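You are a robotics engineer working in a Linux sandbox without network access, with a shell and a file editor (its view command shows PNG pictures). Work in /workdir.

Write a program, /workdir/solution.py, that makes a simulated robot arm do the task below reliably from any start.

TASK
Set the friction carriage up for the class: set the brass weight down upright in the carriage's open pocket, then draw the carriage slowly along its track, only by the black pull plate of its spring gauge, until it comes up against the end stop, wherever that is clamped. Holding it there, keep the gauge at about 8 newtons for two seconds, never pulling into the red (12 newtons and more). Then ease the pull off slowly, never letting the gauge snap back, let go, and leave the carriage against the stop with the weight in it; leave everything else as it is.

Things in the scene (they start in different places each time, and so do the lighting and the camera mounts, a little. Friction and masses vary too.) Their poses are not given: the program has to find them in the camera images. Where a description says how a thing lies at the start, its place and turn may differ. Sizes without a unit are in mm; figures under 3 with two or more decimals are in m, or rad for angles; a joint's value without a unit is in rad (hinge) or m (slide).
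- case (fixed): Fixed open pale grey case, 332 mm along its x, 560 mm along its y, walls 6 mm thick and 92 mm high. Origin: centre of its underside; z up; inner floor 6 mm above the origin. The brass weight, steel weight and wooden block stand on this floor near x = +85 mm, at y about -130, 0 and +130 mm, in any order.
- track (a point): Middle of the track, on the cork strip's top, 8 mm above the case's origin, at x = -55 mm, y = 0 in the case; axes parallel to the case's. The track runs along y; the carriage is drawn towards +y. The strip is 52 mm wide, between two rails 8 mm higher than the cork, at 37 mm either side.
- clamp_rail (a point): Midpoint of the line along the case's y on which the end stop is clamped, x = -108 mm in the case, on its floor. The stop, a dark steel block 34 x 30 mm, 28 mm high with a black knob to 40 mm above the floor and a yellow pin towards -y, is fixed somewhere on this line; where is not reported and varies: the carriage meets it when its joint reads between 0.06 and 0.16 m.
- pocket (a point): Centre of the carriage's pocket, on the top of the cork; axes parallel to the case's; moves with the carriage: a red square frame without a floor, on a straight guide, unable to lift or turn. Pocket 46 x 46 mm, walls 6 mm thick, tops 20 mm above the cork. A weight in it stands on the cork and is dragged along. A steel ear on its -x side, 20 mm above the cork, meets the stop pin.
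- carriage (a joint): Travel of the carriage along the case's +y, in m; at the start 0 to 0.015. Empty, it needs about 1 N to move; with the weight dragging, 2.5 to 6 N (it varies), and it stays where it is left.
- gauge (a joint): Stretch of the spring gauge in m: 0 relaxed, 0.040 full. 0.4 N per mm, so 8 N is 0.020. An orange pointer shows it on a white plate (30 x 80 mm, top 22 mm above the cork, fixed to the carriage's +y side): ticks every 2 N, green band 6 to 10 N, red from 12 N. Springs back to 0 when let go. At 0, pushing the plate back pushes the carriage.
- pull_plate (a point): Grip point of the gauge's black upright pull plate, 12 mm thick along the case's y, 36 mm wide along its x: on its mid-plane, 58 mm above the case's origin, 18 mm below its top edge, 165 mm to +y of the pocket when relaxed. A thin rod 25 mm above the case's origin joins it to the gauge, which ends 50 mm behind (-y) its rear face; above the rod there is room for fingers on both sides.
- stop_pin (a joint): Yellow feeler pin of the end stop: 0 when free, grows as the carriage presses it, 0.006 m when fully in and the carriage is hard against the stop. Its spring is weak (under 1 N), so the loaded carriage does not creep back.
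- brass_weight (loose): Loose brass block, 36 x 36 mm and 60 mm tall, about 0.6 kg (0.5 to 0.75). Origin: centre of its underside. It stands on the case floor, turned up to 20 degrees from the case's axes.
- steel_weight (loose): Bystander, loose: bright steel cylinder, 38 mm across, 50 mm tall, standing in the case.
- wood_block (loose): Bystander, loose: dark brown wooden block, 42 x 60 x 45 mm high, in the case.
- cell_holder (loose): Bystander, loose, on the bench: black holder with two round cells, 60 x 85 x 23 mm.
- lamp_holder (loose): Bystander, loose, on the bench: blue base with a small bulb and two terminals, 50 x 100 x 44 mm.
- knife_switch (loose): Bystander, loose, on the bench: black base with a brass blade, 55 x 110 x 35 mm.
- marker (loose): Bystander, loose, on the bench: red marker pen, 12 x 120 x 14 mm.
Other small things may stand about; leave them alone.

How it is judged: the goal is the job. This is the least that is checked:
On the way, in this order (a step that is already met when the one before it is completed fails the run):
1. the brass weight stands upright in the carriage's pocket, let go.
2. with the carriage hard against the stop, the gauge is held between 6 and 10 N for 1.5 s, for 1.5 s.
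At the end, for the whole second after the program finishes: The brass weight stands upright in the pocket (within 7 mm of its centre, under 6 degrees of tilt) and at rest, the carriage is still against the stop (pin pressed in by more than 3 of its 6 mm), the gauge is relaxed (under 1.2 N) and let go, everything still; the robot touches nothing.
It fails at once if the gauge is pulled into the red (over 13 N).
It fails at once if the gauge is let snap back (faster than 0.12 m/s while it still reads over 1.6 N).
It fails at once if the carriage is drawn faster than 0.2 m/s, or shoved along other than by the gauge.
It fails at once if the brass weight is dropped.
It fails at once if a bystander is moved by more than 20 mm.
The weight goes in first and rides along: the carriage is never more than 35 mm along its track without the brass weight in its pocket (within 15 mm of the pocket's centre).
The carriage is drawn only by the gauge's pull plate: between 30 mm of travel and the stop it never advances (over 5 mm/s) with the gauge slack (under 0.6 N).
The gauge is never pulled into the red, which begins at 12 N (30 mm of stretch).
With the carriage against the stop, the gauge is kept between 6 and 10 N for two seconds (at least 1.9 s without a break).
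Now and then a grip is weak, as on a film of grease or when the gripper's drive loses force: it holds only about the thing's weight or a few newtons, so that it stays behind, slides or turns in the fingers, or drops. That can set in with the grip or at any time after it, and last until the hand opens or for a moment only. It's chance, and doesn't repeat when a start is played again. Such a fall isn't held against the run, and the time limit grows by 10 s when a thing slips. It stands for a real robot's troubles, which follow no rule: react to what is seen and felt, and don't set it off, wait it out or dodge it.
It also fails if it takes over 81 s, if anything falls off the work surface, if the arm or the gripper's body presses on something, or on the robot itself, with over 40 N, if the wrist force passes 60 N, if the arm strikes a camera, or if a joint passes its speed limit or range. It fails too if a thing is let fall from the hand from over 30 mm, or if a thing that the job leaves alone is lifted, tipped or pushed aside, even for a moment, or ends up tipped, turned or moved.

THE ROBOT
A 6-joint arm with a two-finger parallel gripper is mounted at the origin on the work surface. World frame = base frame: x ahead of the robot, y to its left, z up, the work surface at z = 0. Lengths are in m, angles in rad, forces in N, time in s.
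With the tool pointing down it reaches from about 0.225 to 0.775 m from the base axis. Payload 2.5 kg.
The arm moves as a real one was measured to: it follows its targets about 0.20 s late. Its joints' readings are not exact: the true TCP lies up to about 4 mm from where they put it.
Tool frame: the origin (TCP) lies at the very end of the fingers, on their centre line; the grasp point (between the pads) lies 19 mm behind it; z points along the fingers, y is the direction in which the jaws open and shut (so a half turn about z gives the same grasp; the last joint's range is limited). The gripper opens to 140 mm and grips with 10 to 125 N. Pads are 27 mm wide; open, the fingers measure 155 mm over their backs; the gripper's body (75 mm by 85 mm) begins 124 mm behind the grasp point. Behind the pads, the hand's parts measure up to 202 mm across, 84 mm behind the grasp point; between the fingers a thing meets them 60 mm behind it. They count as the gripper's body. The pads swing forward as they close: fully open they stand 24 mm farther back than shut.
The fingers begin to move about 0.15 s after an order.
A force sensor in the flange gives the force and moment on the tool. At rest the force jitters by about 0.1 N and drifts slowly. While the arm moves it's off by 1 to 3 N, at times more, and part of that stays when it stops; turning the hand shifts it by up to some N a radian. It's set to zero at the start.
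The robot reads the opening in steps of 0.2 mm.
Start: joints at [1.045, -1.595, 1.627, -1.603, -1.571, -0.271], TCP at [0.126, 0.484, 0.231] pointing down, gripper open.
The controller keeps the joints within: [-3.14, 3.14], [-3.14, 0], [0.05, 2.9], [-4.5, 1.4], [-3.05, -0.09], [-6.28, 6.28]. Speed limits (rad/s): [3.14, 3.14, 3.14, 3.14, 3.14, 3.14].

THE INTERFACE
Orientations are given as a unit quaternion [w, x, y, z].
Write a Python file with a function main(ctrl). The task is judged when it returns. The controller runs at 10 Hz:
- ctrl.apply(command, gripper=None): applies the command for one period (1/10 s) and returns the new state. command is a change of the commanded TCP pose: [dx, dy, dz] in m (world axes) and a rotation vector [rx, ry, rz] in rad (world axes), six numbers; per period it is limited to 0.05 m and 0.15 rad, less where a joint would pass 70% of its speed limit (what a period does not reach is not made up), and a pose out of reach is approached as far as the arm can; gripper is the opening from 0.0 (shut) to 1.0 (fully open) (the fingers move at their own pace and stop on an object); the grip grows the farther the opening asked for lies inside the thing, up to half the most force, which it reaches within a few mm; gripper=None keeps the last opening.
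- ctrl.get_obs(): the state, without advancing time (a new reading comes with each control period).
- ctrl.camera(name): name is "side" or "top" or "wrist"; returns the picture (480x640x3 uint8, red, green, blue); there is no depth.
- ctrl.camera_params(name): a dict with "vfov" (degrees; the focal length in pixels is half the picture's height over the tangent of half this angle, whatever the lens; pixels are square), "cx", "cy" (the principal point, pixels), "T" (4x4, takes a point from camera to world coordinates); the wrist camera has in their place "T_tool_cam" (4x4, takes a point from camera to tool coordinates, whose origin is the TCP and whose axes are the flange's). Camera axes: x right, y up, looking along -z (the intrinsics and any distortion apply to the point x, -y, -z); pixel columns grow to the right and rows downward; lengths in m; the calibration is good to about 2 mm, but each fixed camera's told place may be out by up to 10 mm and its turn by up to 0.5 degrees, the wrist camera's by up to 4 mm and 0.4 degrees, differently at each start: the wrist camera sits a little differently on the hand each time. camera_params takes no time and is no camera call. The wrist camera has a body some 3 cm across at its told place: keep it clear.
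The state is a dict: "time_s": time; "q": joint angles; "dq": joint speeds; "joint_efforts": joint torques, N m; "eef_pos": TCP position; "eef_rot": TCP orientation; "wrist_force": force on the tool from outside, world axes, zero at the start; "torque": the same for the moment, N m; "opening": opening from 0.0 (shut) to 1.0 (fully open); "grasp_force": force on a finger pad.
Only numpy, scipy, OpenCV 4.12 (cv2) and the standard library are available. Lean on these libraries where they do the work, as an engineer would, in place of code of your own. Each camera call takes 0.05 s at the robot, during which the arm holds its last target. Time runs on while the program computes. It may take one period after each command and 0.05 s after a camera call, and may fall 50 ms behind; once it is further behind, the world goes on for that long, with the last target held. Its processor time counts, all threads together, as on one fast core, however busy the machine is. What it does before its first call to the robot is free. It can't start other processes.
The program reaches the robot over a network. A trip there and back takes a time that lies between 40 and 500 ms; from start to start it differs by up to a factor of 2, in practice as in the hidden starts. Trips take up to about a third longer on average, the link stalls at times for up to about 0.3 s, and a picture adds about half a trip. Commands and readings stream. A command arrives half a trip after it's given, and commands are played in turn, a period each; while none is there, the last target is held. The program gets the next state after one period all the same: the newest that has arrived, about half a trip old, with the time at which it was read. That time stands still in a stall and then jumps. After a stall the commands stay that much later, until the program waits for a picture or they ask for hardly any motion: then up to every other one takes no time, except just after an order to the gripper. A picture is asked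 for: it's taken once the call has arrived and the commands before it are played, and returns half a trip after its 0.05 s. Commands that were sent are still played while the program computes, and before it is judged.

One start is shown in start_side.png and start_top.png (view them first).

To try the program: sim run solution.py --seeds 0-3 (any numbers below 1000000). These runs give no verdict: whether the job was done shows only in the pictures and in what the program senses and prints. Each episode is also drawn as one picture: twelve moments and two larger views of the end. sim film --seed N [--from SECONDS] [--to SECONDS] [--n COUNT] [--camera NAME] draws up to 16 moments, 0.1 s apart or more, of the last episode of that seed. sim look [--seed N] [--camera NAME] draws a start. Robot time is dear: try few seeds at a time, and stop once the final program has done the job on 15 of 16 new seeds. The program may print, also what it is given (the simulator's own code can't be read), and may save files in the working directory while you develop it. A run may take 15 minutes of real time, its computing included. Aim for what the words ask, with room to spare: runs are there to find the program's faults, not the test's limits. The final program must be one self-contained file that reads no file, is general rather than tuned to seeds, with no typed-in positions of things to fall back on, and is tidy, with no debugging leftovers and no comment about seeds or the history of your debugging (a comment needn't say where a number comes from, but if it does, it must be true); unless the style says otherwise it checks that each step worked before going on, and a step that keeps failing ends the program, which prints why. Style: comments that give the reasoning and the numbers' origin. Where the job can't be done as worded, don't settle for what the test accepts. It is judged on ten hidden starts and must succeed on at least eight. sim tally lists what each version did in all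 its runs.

View /workdir/start_side.png

View /workdir/start_top.png

```bash
cd /workdir; ls -la; sim --help; sim run --help; sim look --help; sim film --help; nproc; python3 -V
```

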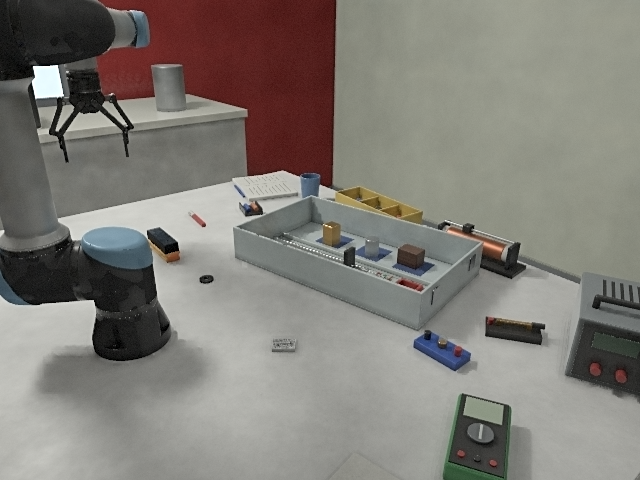

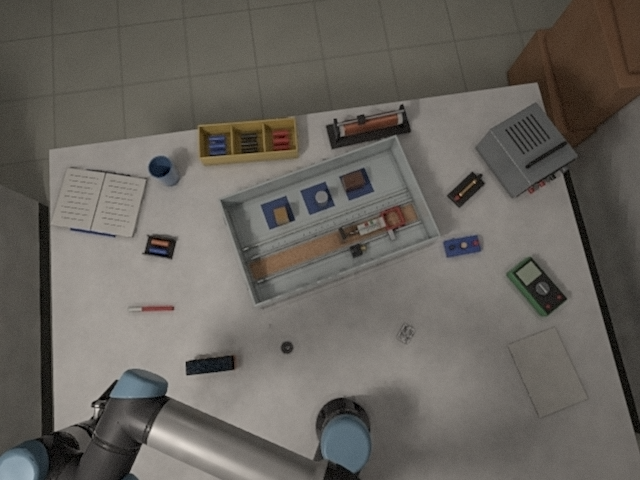

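```text
total 800
drwxr-xr-x  3 agent agent   4096 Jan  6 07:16 .
drwxr-xr-x 23 root  root    4096 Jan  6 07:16 ..
drwxr-xr-x  2 agent agent   4096 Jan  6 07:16 pics
-rw-r--r--  1 agent agent 391140 Jan  1  1970 start_side.png
-rw-r--r--  1 agent agent 410283 Jan  1  1970 start_top.png
usage: sim [-h] {run,look,film,tally} ...

positional arguments:
  {run,look,film,tally}

options:
  -h, --help            show this help message and exit
usage: sim run [-h] [--seeds SEEDS] [--film] program

positional arguments:
  program

options:
  -h, --help     show this help message and exit
  --seeds SEEDS
  --film
usage: sim look [-h] [--seed SEED] [--camera CAMERA]

options:
  -h, --help       show this help message and exit
  --seed SEED
  --camera CAMERA
usage: sim film [-h] [--seed SEED] [--from START] [--to STOP] [--n N]
                [--camera CAMERA]

options:
  -h, --help       show this help message and exit
  --seed SEED
  --from START
  --to STOP
  --n N
  --camera CAMERA
4
Python 3.13.15
```

```bash
cd /workdir; for s in 0 1 2 3 4 5; do sim look --seed $s --camera top; done; sim look --seed 0 --camera wrist; ls -la pics; python3 -c "import cv2,scipy,numpy;print(cv2.__version__,scipy.__version__,numpy.__version__)"; sim tally
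```

```text
picture: /workdir/pics/look_1.png
picture: /workdir/pics/look_2.png
picture: /workdir/pics/look_3.png
picture: /workdir/pics/look_4.png
picture: /workdir/pics/look_5.png
picture: /workdir/pics/look_6.png
picture: /workdir/pics/look_7.png
total 2804
drwxr-xr-x 2 agent agent   4096 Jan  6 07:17 .
drwxr-xr-x 3 agent agent   4096 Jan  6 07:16 ..
-rw-r--r-- 1 agent agent 407474 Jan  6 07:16 look_1.png
-rw-r--r-- 1 agent agent 407646 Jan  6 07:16 look_2.png
-rw-r--r-- 1 agent agent 405341 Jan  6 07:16 look_3.png
-rw-r--r-- 1 agent agent 405353 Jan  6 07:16 look_4.png
-rw-r--r-- 1 agent agent 412181 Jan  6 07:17 look_5.png
-rw-r--r-- 1 agent agent 406044 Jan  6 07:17 look_6.png
-rw-r--r-- 1 agent agent 407430 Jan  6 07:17 look_7.png
4.12.0 1.16.1 2.3.5
no runs yet
```

```bash
cd /workdir; python3 -c "
import cv2,numpy as np
im=[cv2.imread(f'pics/look_{i}.png') for i in range(1,7)]
cv2.imwrite('m.png',np.vstack([np.hstack(im[:3]),np.hstack(im[3:])]))
a=cv2.imread('start_top.png')[120:320,200:460]
cv2.imwrite('z.png',cv2.resize(a,None,fx=5,fy=5,interpolation=cv2.INTER_CUBIC))
"
```

View /workdir/m.png

View /workdir/z.png

View /workdir/pics/look_7.png

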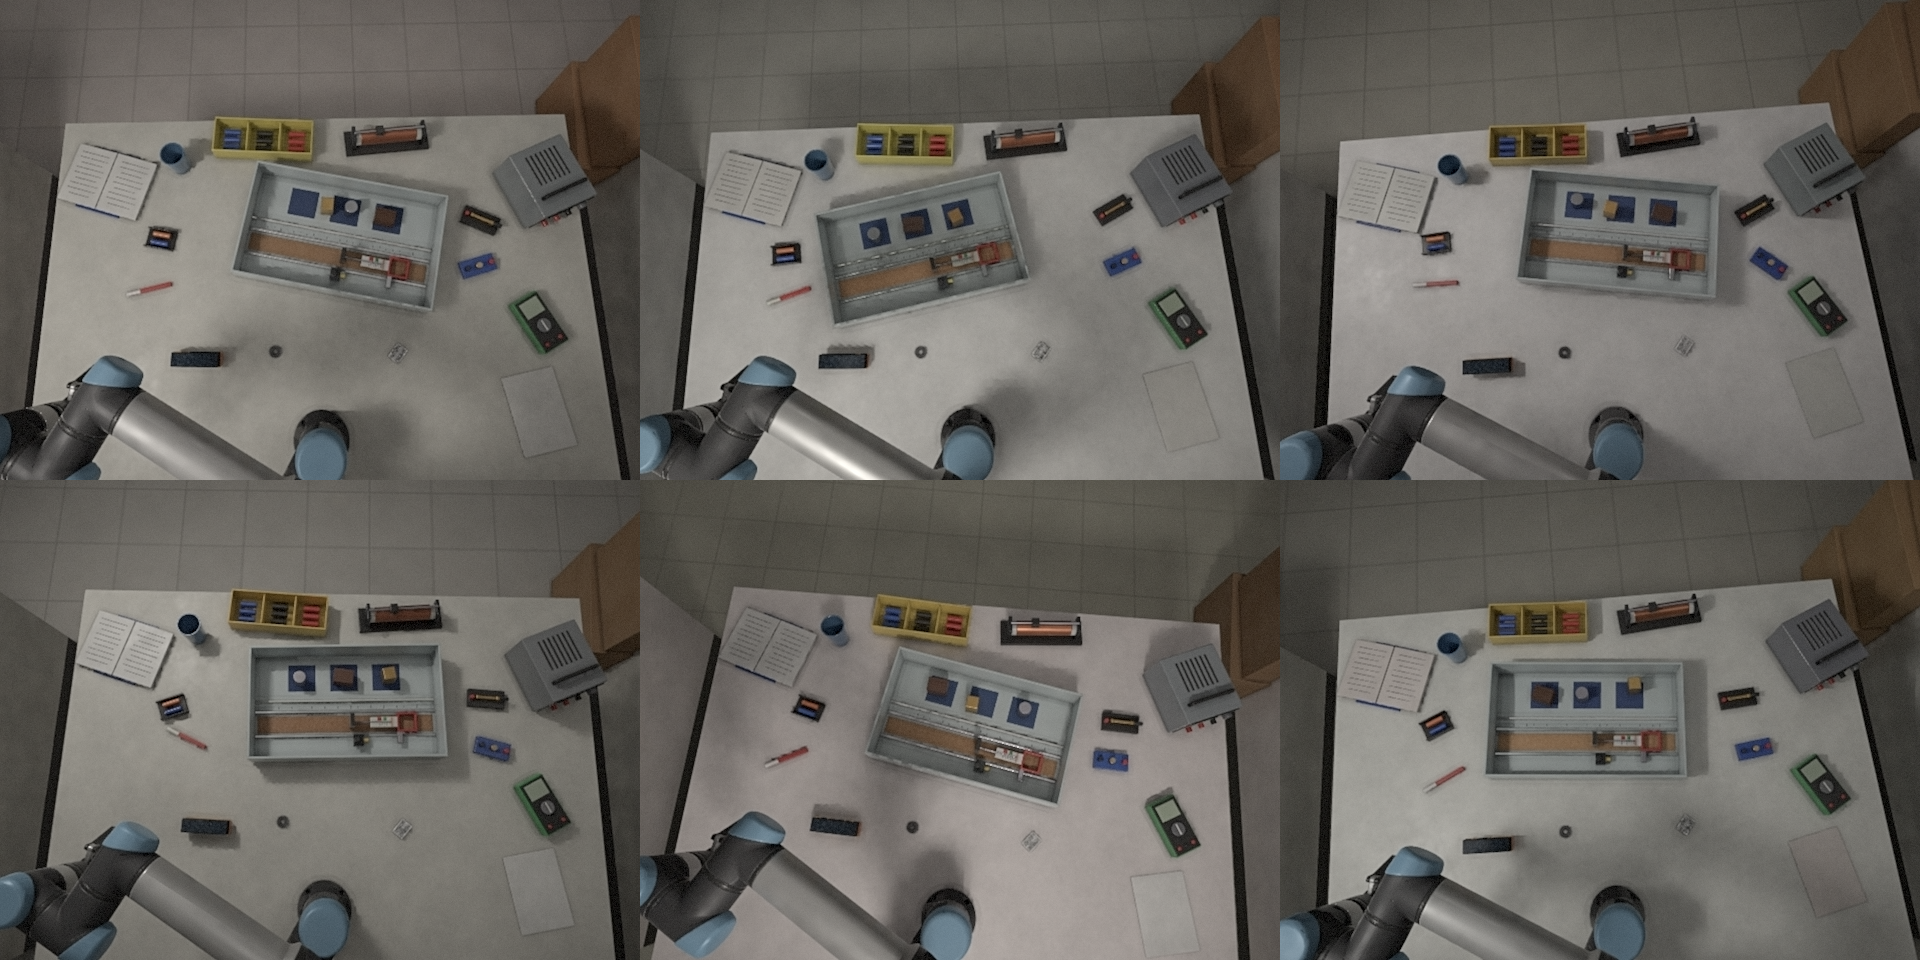

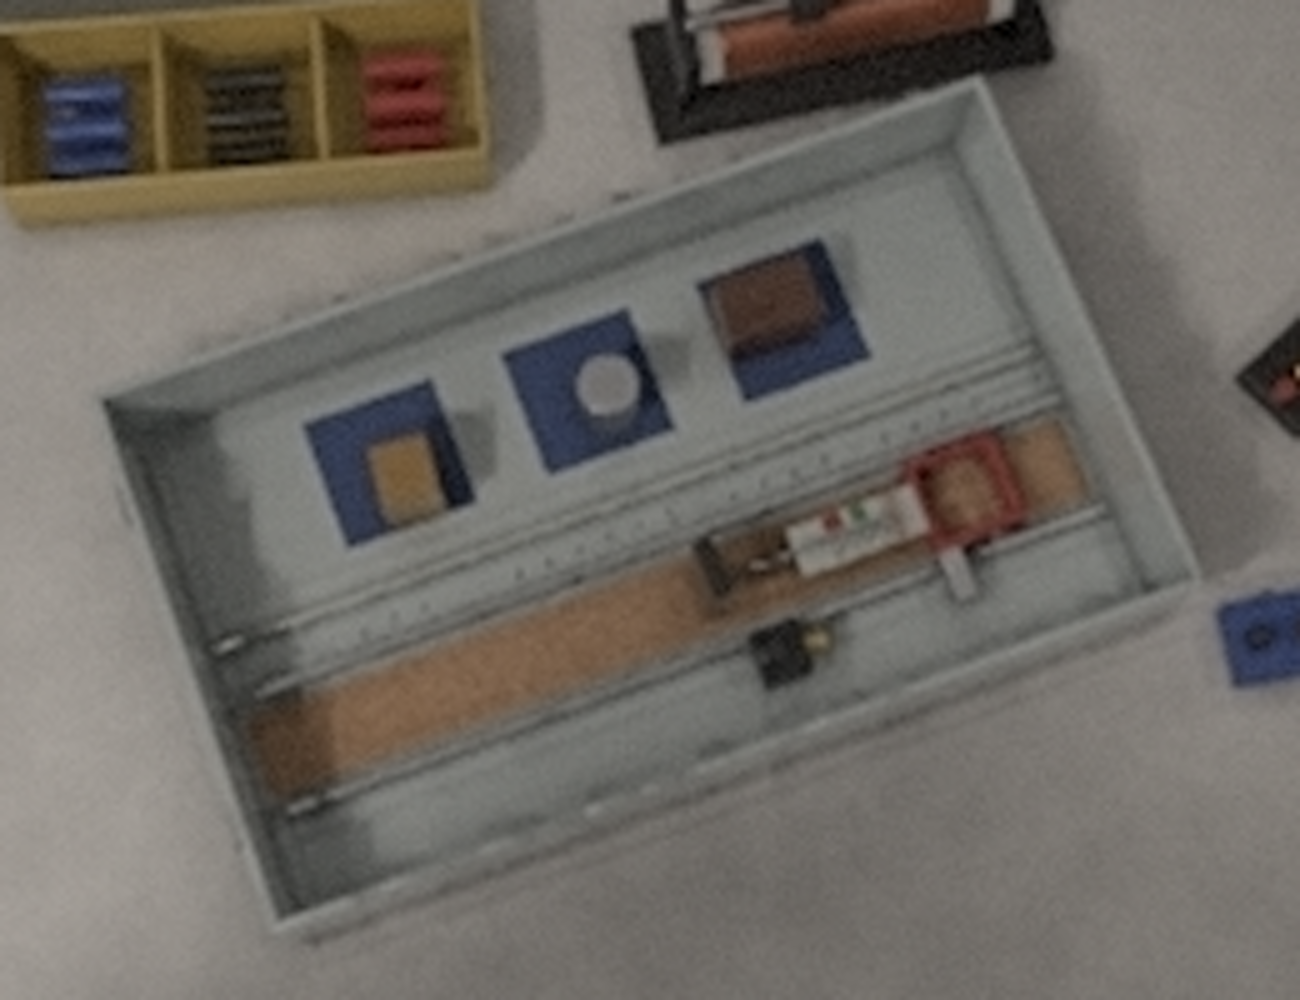

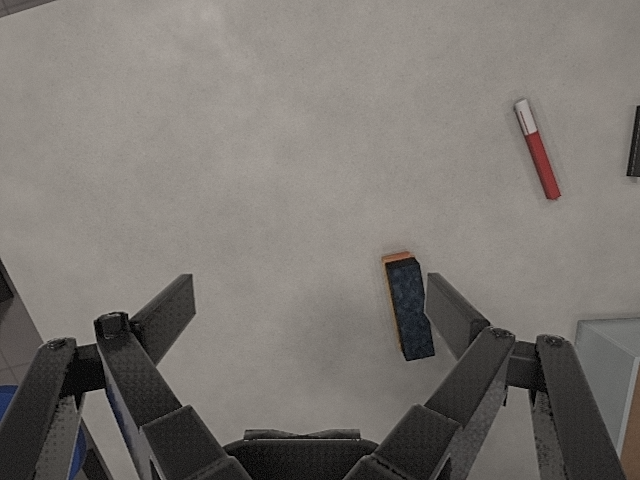

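```bash
cd /workdir; mkdir -p d; cat > probe.py <<'E'
import numpy as np, cv2, pickle
def main(ctrl):
    np.set_printoptions(precision=4,suppress=True)
    print(ctrl.get_obs())
    for n in ('top','side','wrist'):
        print(n,ctrl.camera_params(n))
    print([a for a in dir(ctrl) if not a.startswith('_')])
E
sim run probe.py --seeds 0
```

```text
seed 0: ran (1.3 s)
  peaks (forces smoothed over 0.04 s; joint_speed as a share of its limit): {'wrist_N': 0.02, 'joint_speed': 0.0}
  printed:
    {'time_s': 0.0, 'q': array([ 1.0447, -1.5945,  1.6272, -1.6035, -1.5708, -0.2714]), 'dq': array([ 0.0006, -0.0001, -0.0007, -0.0001, -0.0007, -0.0001]), 'joint_efforts': array([  0.004 , -22.7721, -23.6954,  -2.6305,  -0.0081,   0.0016]), 'eef_pos': array([0.126 , 0.4838, 0.2312]), 'eef_rot': array([ 0.    ,  0.7912,  0.6116, -0.    ]), 'wrist_force': array([0., 0., 0.]), 'torque': array([-0.    , -0.0007,  0.0004]), 'grasp_force': 0.0, 'opening': 1.0006857142857142}
    top {'vfov': 57.11379307836592, 'cx': 319.94866871653574, 'cy': 239.00260627455538, 'T': array([[-0.0259,  0.9757, -0.2177,  0.2749],
           [-0.9997, -0.0258,  0.0031, -0.0029],
           [-0.0026,  0.2178,  0.976 ,  1.2945],
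           [ 0.    ,  0.    ,  0.    ,  1.    ]])}
    side {'vfov': 51.2879041443284, 'cx': 322.4857868641225, 'cy': 242.65444377016777, 'T': array([[ 0.7543,  0.2635, -0.6013, -0.244 ],
           [-0.6565,  0.3105, -0.6875, -0.9114],
           [ 0.0055,  0.9133,  0.4072,  0.5956],
           [ 0.    ,  0.    ,  0.    ,  1.    ]])}
    wrist {'vfov': 68.93559020113194, 'cx': 317.9122749003809, 'cy': 239.6581785330305, 'T_tool_cam': array([[-0.0001,  0.9711,  0.2387,  0.0797],
           [ 1.    ,  0.0005, -0.0016,  0.0056],
           [-0.0016,  0.2387, -0.9711, -0.225 ],
           [ 0.    ,  0.    ,  0.    ,  1.    ]])}
    ['MotionError', 'apply', 'camera', 'camera_params', 'get_obs']
1 run
```

```bash
cd /workdir; cat > probe.py <<'E'
import numpy as np, cv2, pickle, glob
def main(ctrl):
    out={n:(ctrl.camera(n),ctrl.camera_params(n)) for n in ('top','wrist')}
    out['obs']=ctrl.get_obs()
    print(out['obs']['time_s'])
    k=int(abs(out['top'][1]['T'][0,3])*1e6)
    pickle.dump(out,open(f'/workdir/d/start_{k}.pkl','wb'))
    print(k)
E
sim run probe.py --seeds 0-11 | grep -v peaks; ls d
```

```text
seed 0: ran (1.7 s)
  printed:
    0.35
    274918
seed 1: ran (1.71 s)
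  printed:
    0.3583
    252465
seed 2: ran (1.67 s)
  printed:
    0.3333
    267401
seed 3: ran (1.67 s)
  printed:
    0.3333
    279965
seed 4: ran (1.6 s)
  printed:
    0.2667
    254341
seed 5: ran (1.59 s)
  printed:
    0.2583
    264495
seed 6: ran (1.57 s)
  printed:
    0.25
    289893
seed 7: ran (1.68 s)
  printed:
    0.3333
    248255
seed 8: ran (1.62 s)
  printed:
    0.2917
    286406
seed 9: ran (1.57 s)
  printed:
    0.25
    267440
seed 10: ran (1.62 s)
  printed:
    0.2917
    291652
seed 11: ran (1.57 s)
  printed:
    0.2417
    259322
12 run
start_248255.pkl
start_252465.pkl
start_254341.pkl
start_259322.pkl
start_264495.pkl
start_267401.pkl
start_267440.pkl
start_274918.pkl
start_279965.pkl
start_286406.pkl
start_289893.pkl
start_291652.pkl
```

```bash
cd /workdir; i=0; for k in 274918 252465 267401 279965 254341 264495 289893 248255 286406 267440 291652 259322; do mv d/start_$k.pkl d/s$i.pkl; i=$((i+1)); done
cat > t1.py <<'E'
import numpy as np, cv2, pickle
def rect(img,p,z,res=0.002):
    f=240/np.tan(np.radians(p['vfov'])/2); T=p['T']
    xs=np.arange(0.8,0.2,-res); ys=np.arange(0.42,-0.42,-res)
    X,Y=np.meshgrid(xs,ys,indexing='ij')
    P=(np.stack([X,Y,np.full_like(X,z)],-1)-T[:3,3])@T[:3,:3]
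    u=p['cx']+f*P[...,0]/-P[...,2]; v=p['cy']-f*P[...,1]/-P[...,2]
    return cv2.remap(img,u.astype('f4'),v.astype('f4'),cv2.INTER_LINEAR)
o=[];w=[]
for i in range(12):
    d=pickle.load(open(f'd/s{i}.pkl','rb'))
    o.append(rect(*d['top'],0.008,0.0015)[...,::-1]); w.append(d['wrist'][0][...,::-1])
    print(d['wrist'][1]['vfov'],d['wrist'][1]['cx'],d['wrist'][1]['cy'],d['wrist'][1]['T_tool_cam'][:3,3],d['obs']['eef_pos'])
cv2.imwrite('m.png',np.vstack([np.hstack(o[i:i+3]) for i in (0,3,6,9)]))
cv2.imwrite('z.png',np.vstack([np.hstack(w[i:i+3]) for i in (0,3,6,9)]))
E
python3 t1.py
```

View /workdir/m.png

View /workdir/z.png

```text
68.93559020113194 317.9122749003809 239.6581785330305 [ 0.07973773  0.00559195 -0.22501175] [0.12600343 0.48384424 0.23116333]
68.93559020113194 317.9122749003809 239.6581785330305 [ 0.07973725  0.00559656 -0.22501326] [0.12604701 0.48385847 0.231192  ]
68.93559020113194 317.9122749003809 239.6581785330305 [ 0.0797374   0.00560338 -0.22501571] [0.12600265 0.48386591 0.23119754]
68.93559020113194 317.9122749003809 239.6581785330305 [ 0.07973637  0.00559531 -0.22501258] [0.12603431 0.48387114 0.23122813]
68.93559020113194 317.9122749003809 239.6581785330305 [ 0.07973765  0.00559627 -0.22501327] [0.12603315 0.48386585 0.23120946]
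68.93559020113194 317.9122749003809 239.6581785330305 [ 0.07973741  0.00560046 -0.22501469] [0.12604293 0.48387609 0.23118982]
68.93559020113194 317.9122749003809 239.6581785330305 [ 0.07973669  0.00559593 -0.22501288] [0.12602437 0.48386386 0.23119188]
68.93559020113194 317.9122749003809 239.6581785330305 [ 0.07973539  0.00559927 -0.2250137 ] [0.1260131  0.48386418 0.2311708 ]
68.93559020113194 317.9122749003809 239.6581785330305 [ 0.07973575  0.0056039  -0.22501543] [0.12603109 0.48385901 0.23119766]
68.93559020113194 317.9122749003809 239.6581785330305 [ 0.07974327  0.00560028 -0.22501625] [0.12602883 0.48387484 0.2311944 ]
68.93559020113194 317.9122749003809 239.6581785330305 [ 0.07973906  0.00559456 -0.22501306] [0.12603826 0.48388945 0.23122969]
68.93559020113194 317.9122749003809 239.6581785330305 [ 0.07973688  0.00560564 -0.22501635] [0.12602245 0.48387206 0.23120946]
```

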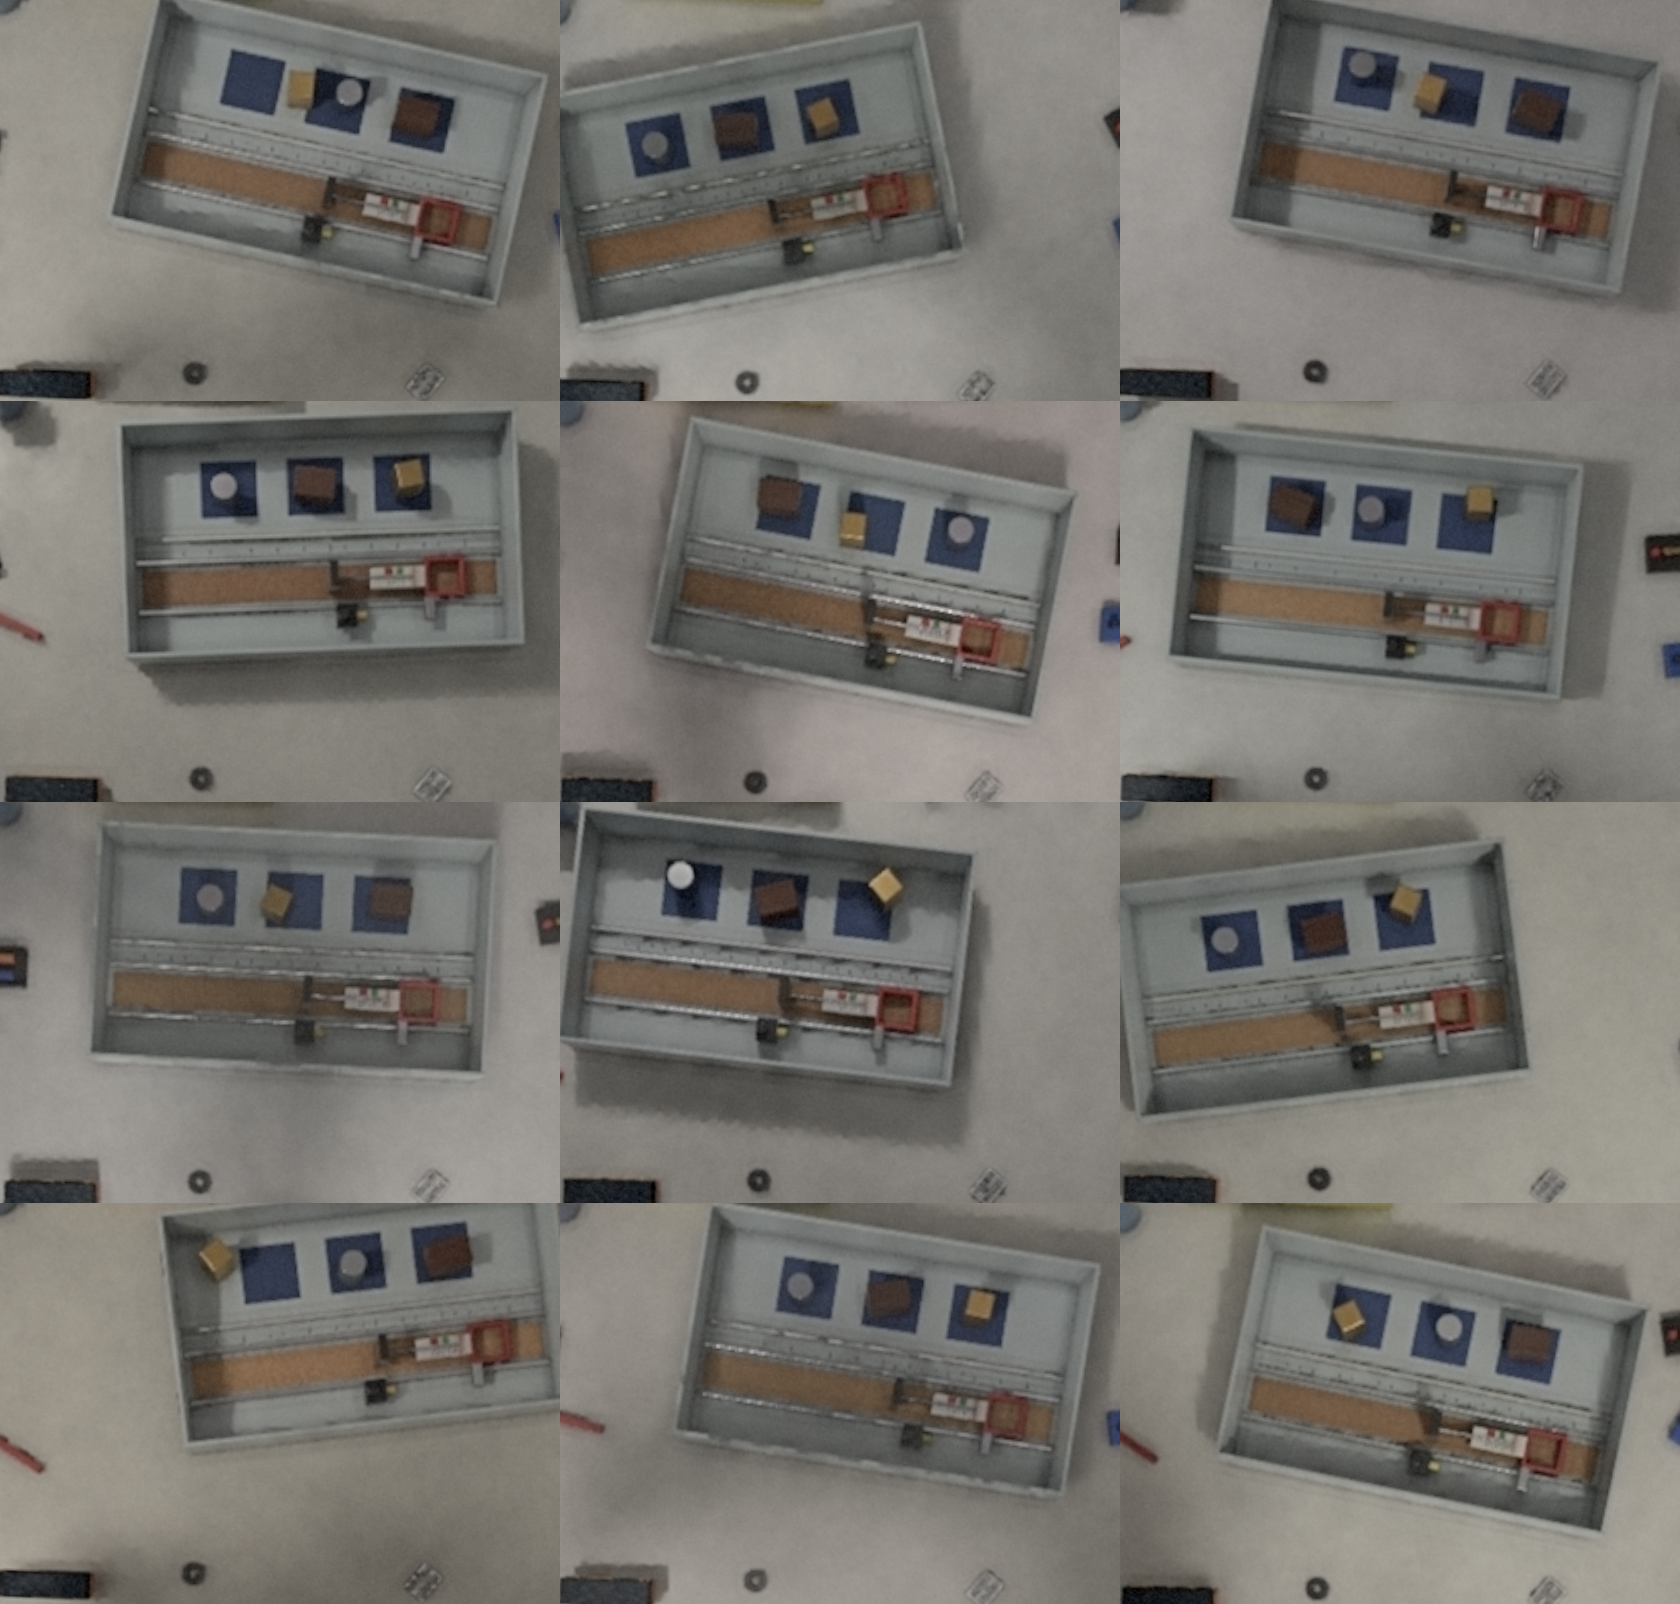

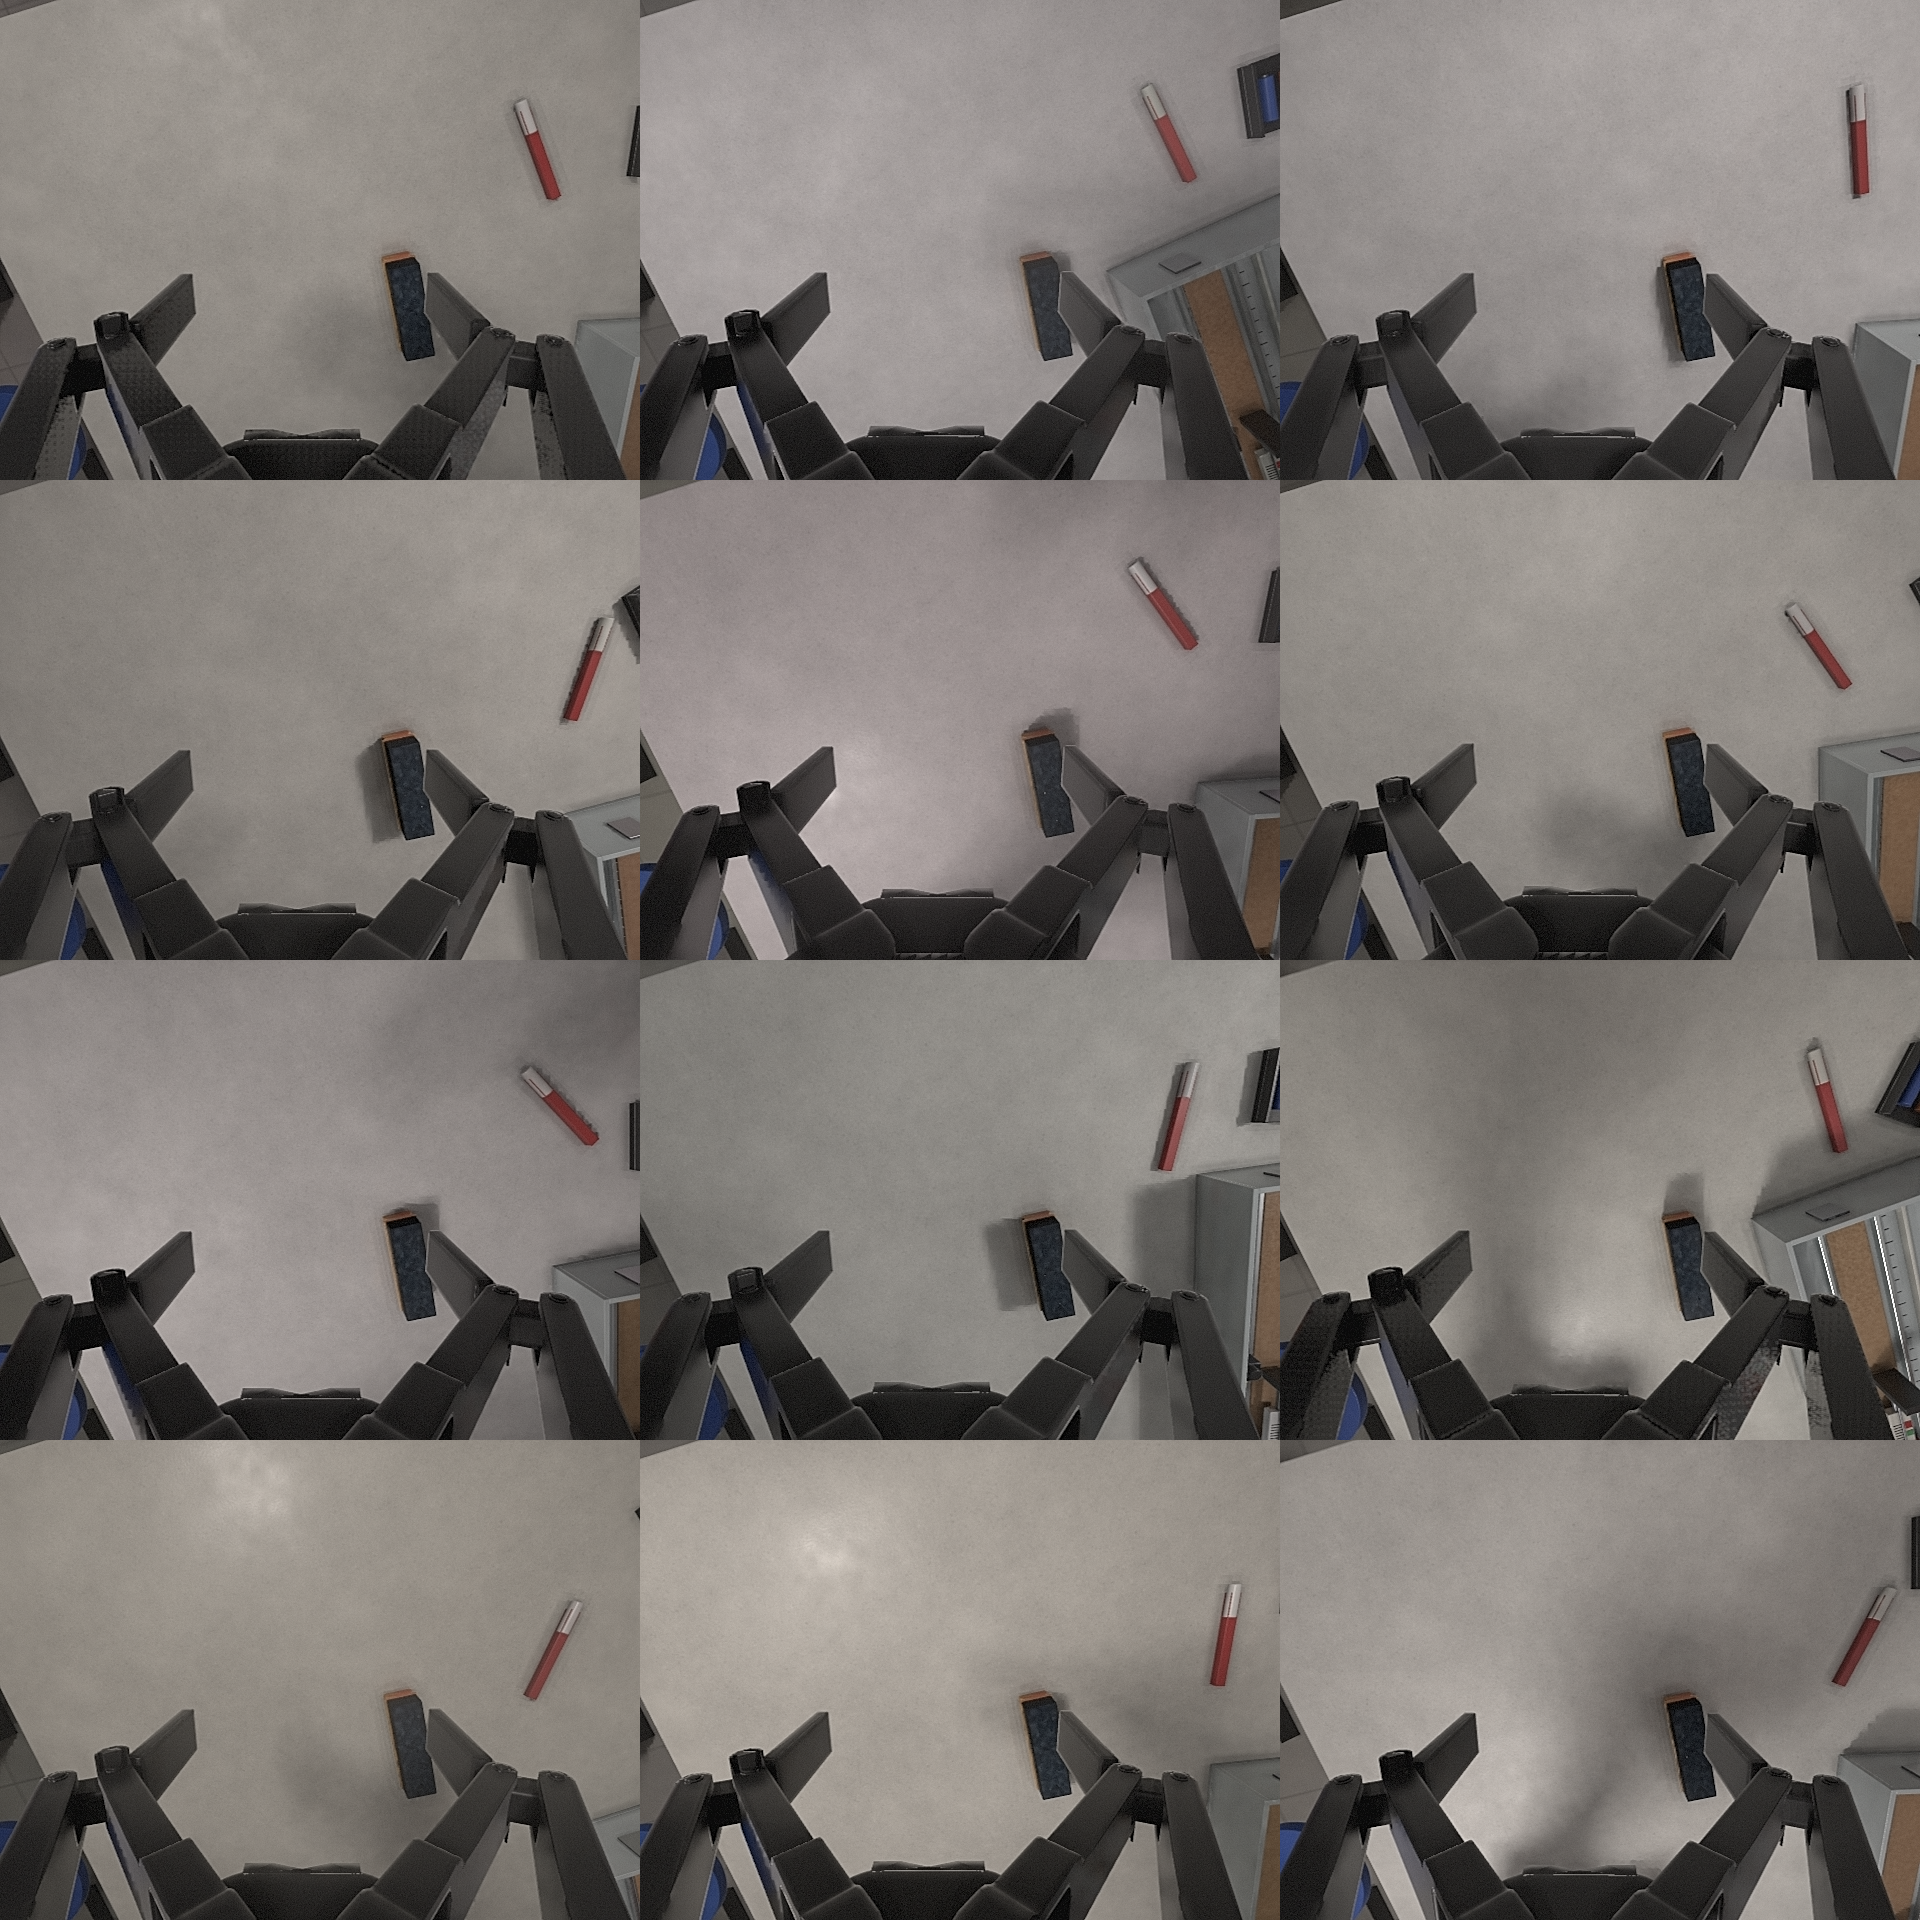

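```bash
cd /workdir; cat > base.py <<'E'
import numpy as np, cv2, pickle
from scipy.spatial.transform import Rotation as Rot
def rz(a): return Rot.from_euler('z',a).as_matrix()
def down(yaw): return rz(yaw)@np.diag([1.,-1,-1])
class View:
    def __init__(s,img,p,T):
        s.img=img; s.T=T; s.f=240/np.tan(np.radians(p['vfov'])/2); s.c=np.array([p['cx'],p['cy']])
    def project(s,P):
        Q=(np.asarray(P)-s.T[:3,3])@s.T[:3,:3]
        return s.c+s.f*Q[...,:2]*[1,-1]/-Q[...,2:]
    def at(s,uv,z):
        uv=np.asarray(uv,float); d=(uv-s.c)/s.f
        d=np.stack([d[...,0],-d[...,1],-np.ones_like(d[...,0])],-1)@s.T[:3,:3].T
        return s.T[:3,3]+d*((z-s.T[2,3])/d[...,2:])
    def sample(s,P,img=None):
        uv=s.project(P).astype('f4')
        return cv2.remap(s.img if img is None else img,uv[...,0],uv[...,1],cv2.INTER_LINEAR)
def grid(xs,ys,z):
    X,Y=np.meshgrid(xs,ys,indexing='ij'); return np.stack([X,Y,np.full_like(X,z)],-1)
def find_case(v):
    res=.004
    xs=np.arange(.15,.9,res); ys=np.arange(-.55,.55,res)
    im=v.sample(grid(xs,ys,.008),cv2.GaussianBlur(v.img,(0,0),.7)).astype('f4')
    ch=(im[...,0]-im[...,2])/(im[...,0]+im[...,2]+10); ch-=np.median(ch); ch=np.clip(ch,-.25,.25)
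    g=grid(np.arange(-45,46)*res,np.arange(-75,76)*res,0)
    best=(-1,)
    for a in np.radians(np.arange(-40,40.1,1.)):
        l=g@rz(a); x,y=l[...,0],l[...,1]
        t=((abs(x+.055)<.026)&(abs(y)<.26))*1.
        t-=(abs(x-.085)<.042)&(abs((y+.065)%.13-.065)<.042)&(abs(y)<.19)
        r=cv2.matchTemplate(ch,t.astype('f4'),cv2.TM_CCOEFF_NORMED)
        _,m,_,(j,i)=cv2.minMaxLoc(r)
        if m>best[0]: best=(m,xs[i+45],ys[j+75],a)
    return best
class Arm:
    def __init__(s,c):
        s.c=c; s.o=c.get_obs(); s.p=s.o['eef_pos'].copy(); s.R=s.rot(); s.log=[]
    def rot(s): return Rot.from_quat(s.o['eef_rot'],scalar_first=True).as_matrix()
    def step(s,p=None,R=None,g=None):
        p=s.p if p is None else p; R=s.R if R is None else R
        s.o=s.c.apply(np.r_[p-s.p,Rot.from_matrix(R@s.R.T).as_rotvec()],g); s.p=np.array(p); s.R=R
        s.log.append((s.p.copy(),s.R.copy(),s.o))
    def move(s,p,R=None,v=.25,g=None):
        R=s.R if R is None else R; p0,R0=s.p,s.R; w=Rot.from_matrix(R@R0.T).as_rotvec(); p=np.array(p)
        n=int(max(np.linalg.norm(p-p0)/v*15,np.linalg.norm(w)/1.2*15,5))+1
        for i in range(1,n+1):
            t=i/n; t=t*t*(3-2*t); s.step(p0+t*(p-p0),Rot.from_rotvec(t*w).as_matrix()@R0,g)
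    def wait(s,n,g=None):
        for i in range(n): s.step(g=g)
E
cat > t2.py <<'E'
from base import *
import time
for i in range(12):
    d=pickle.load(open(f'd/s{i}.pkl','rb')); im,p=d['top']; v=View(im,p,p['T']); t=time.time()
    m,x,y,a=find_case(v); print(i,round(m,2),round(x,3),round(y,3),np.degrees(a).round(),round(time.time()-t,2))
E
python3 t2.py
cat base.py > probe.py; cat >> probe.py <<'E'
def main(ctrl):
    a=Arm(ctrl); p=ctrl.camera_params('top'); v=View(ctrl.camera('top'),p,p['T'])
    m,x,y,yaw=find_case(v); print(m,x,y,yaw)
    W=lambda *l: np.array([x,y,0])+rz(yaw)@l
    shots=[]
    def shot(n):
        a.wait(6); im=ctrl.camera('wrist'); shots.append((n,im,ctrl.get_obs(),a.p.copy(),ctrl.camera('side')))
    shot('open')
    a.wait(10,.4); shot('g.4'); a.wait(6,.0); shot('g0')
    R=down(yaw+np.pi)
    a.move(W(.05,0,.23),R,g=1.); shot('survey')
    a.move(W(.085,0,.12),R,g=.45); shot('mid')
    a.move(W(-.055,-.18,.13),R,g=.8); shot('pocket')
    a.move(W(-.055,-.02,.11),R,g=.3); shot('plate')
    a.move(W(.085,0,.11),down(yaw+np.pi/2),g=.45); shot('mid90')
    pickle.dump(dict(shots=shots,case=(x,y,yaw),p=ctrl.camera_params('wrist'),ps=ctrl.camera_params('side'),log=a.log),open(f'/workdir/d/e_{int(p["T"][0,3]*1e6)}.pkl','wb'))
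E
sim run probe.py --seeds 0,4,7; ls d
```

```text
0 0.75 0.562 -0.07 -13.0 0.2
1 0.75 0.522 0.13 11.0 0.19
2 0.73 0.57 -0.066 -10.0 0.19
3 0.69 0.586 -0.054 2.0 0.19
4 0.73 0.53 -0.038 -11.0 0.19
5 0.74 0.542 0.038 -6.0 0.18
6 0.74 0.562 -0.018 -3.0 0.19
7 0.71 0.566 0.106 -7.0 0.19
8 0.71 0.518 0.114 6.0 0.19
9 0.75 0.622 -0.122 7.0 0.2
10 0.72 0.566 -0.066 -9.0 0.19
11 0.73 0.518 -0.046 -12.0 0.19
seed 0: ran (20.77 s, 0.08 s of it while the program computed)
  peaks (forces smoothed over 0.04 s; joint_speed as a share of its limit): {'wrist_N': 1.01, 'joint_speed': 0.38}
  printed:
    0.7499799132347107 0.5620000000000004 -0.06999999999999962 -0.22689280275926285
seed 4: ran (19.79 s, 0.12 s of it while the program computed)
  peaks (forces smoothed over 0.04 s; joint_speed as a share of its limit): {'wrist_N': 1.01, 'joint_speed': 0.38}
  printed:
    0.7349399924278259 0.5300000000000004 -0.03799999999999959 -0.19198621771937624
seed 7: ran (20.17 s, 0.12 s of it while the program computed)
  peaks (forces smoothed over 0.04 s; joint_speed as a share of its limit): {'wrist_N': 1.01, 'joint_speed': 0.37}
  printed:
    0.7141806483268738 0.5660000000000004 0.10600000000000054 -0.12217304763960307
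seed 0 drawn, picture: /workdir/pics/film_16_0.png
seed 4 drawn, picture: /workdir/pics/film_16_4.png
seed 7 drawn, picture: /workdir/pics/film_16_7.png
3 run
e_248255.pkl
e_254341.pkl
e_274918.pkl
s0.pkl
s1.pkl
s10.pkl
s11.pkl
s2.pkl
s3.pkl
s4.pkl
s5.pkl
s6.pkl
s7.pkl
s8.pkl
s9.pkl
```

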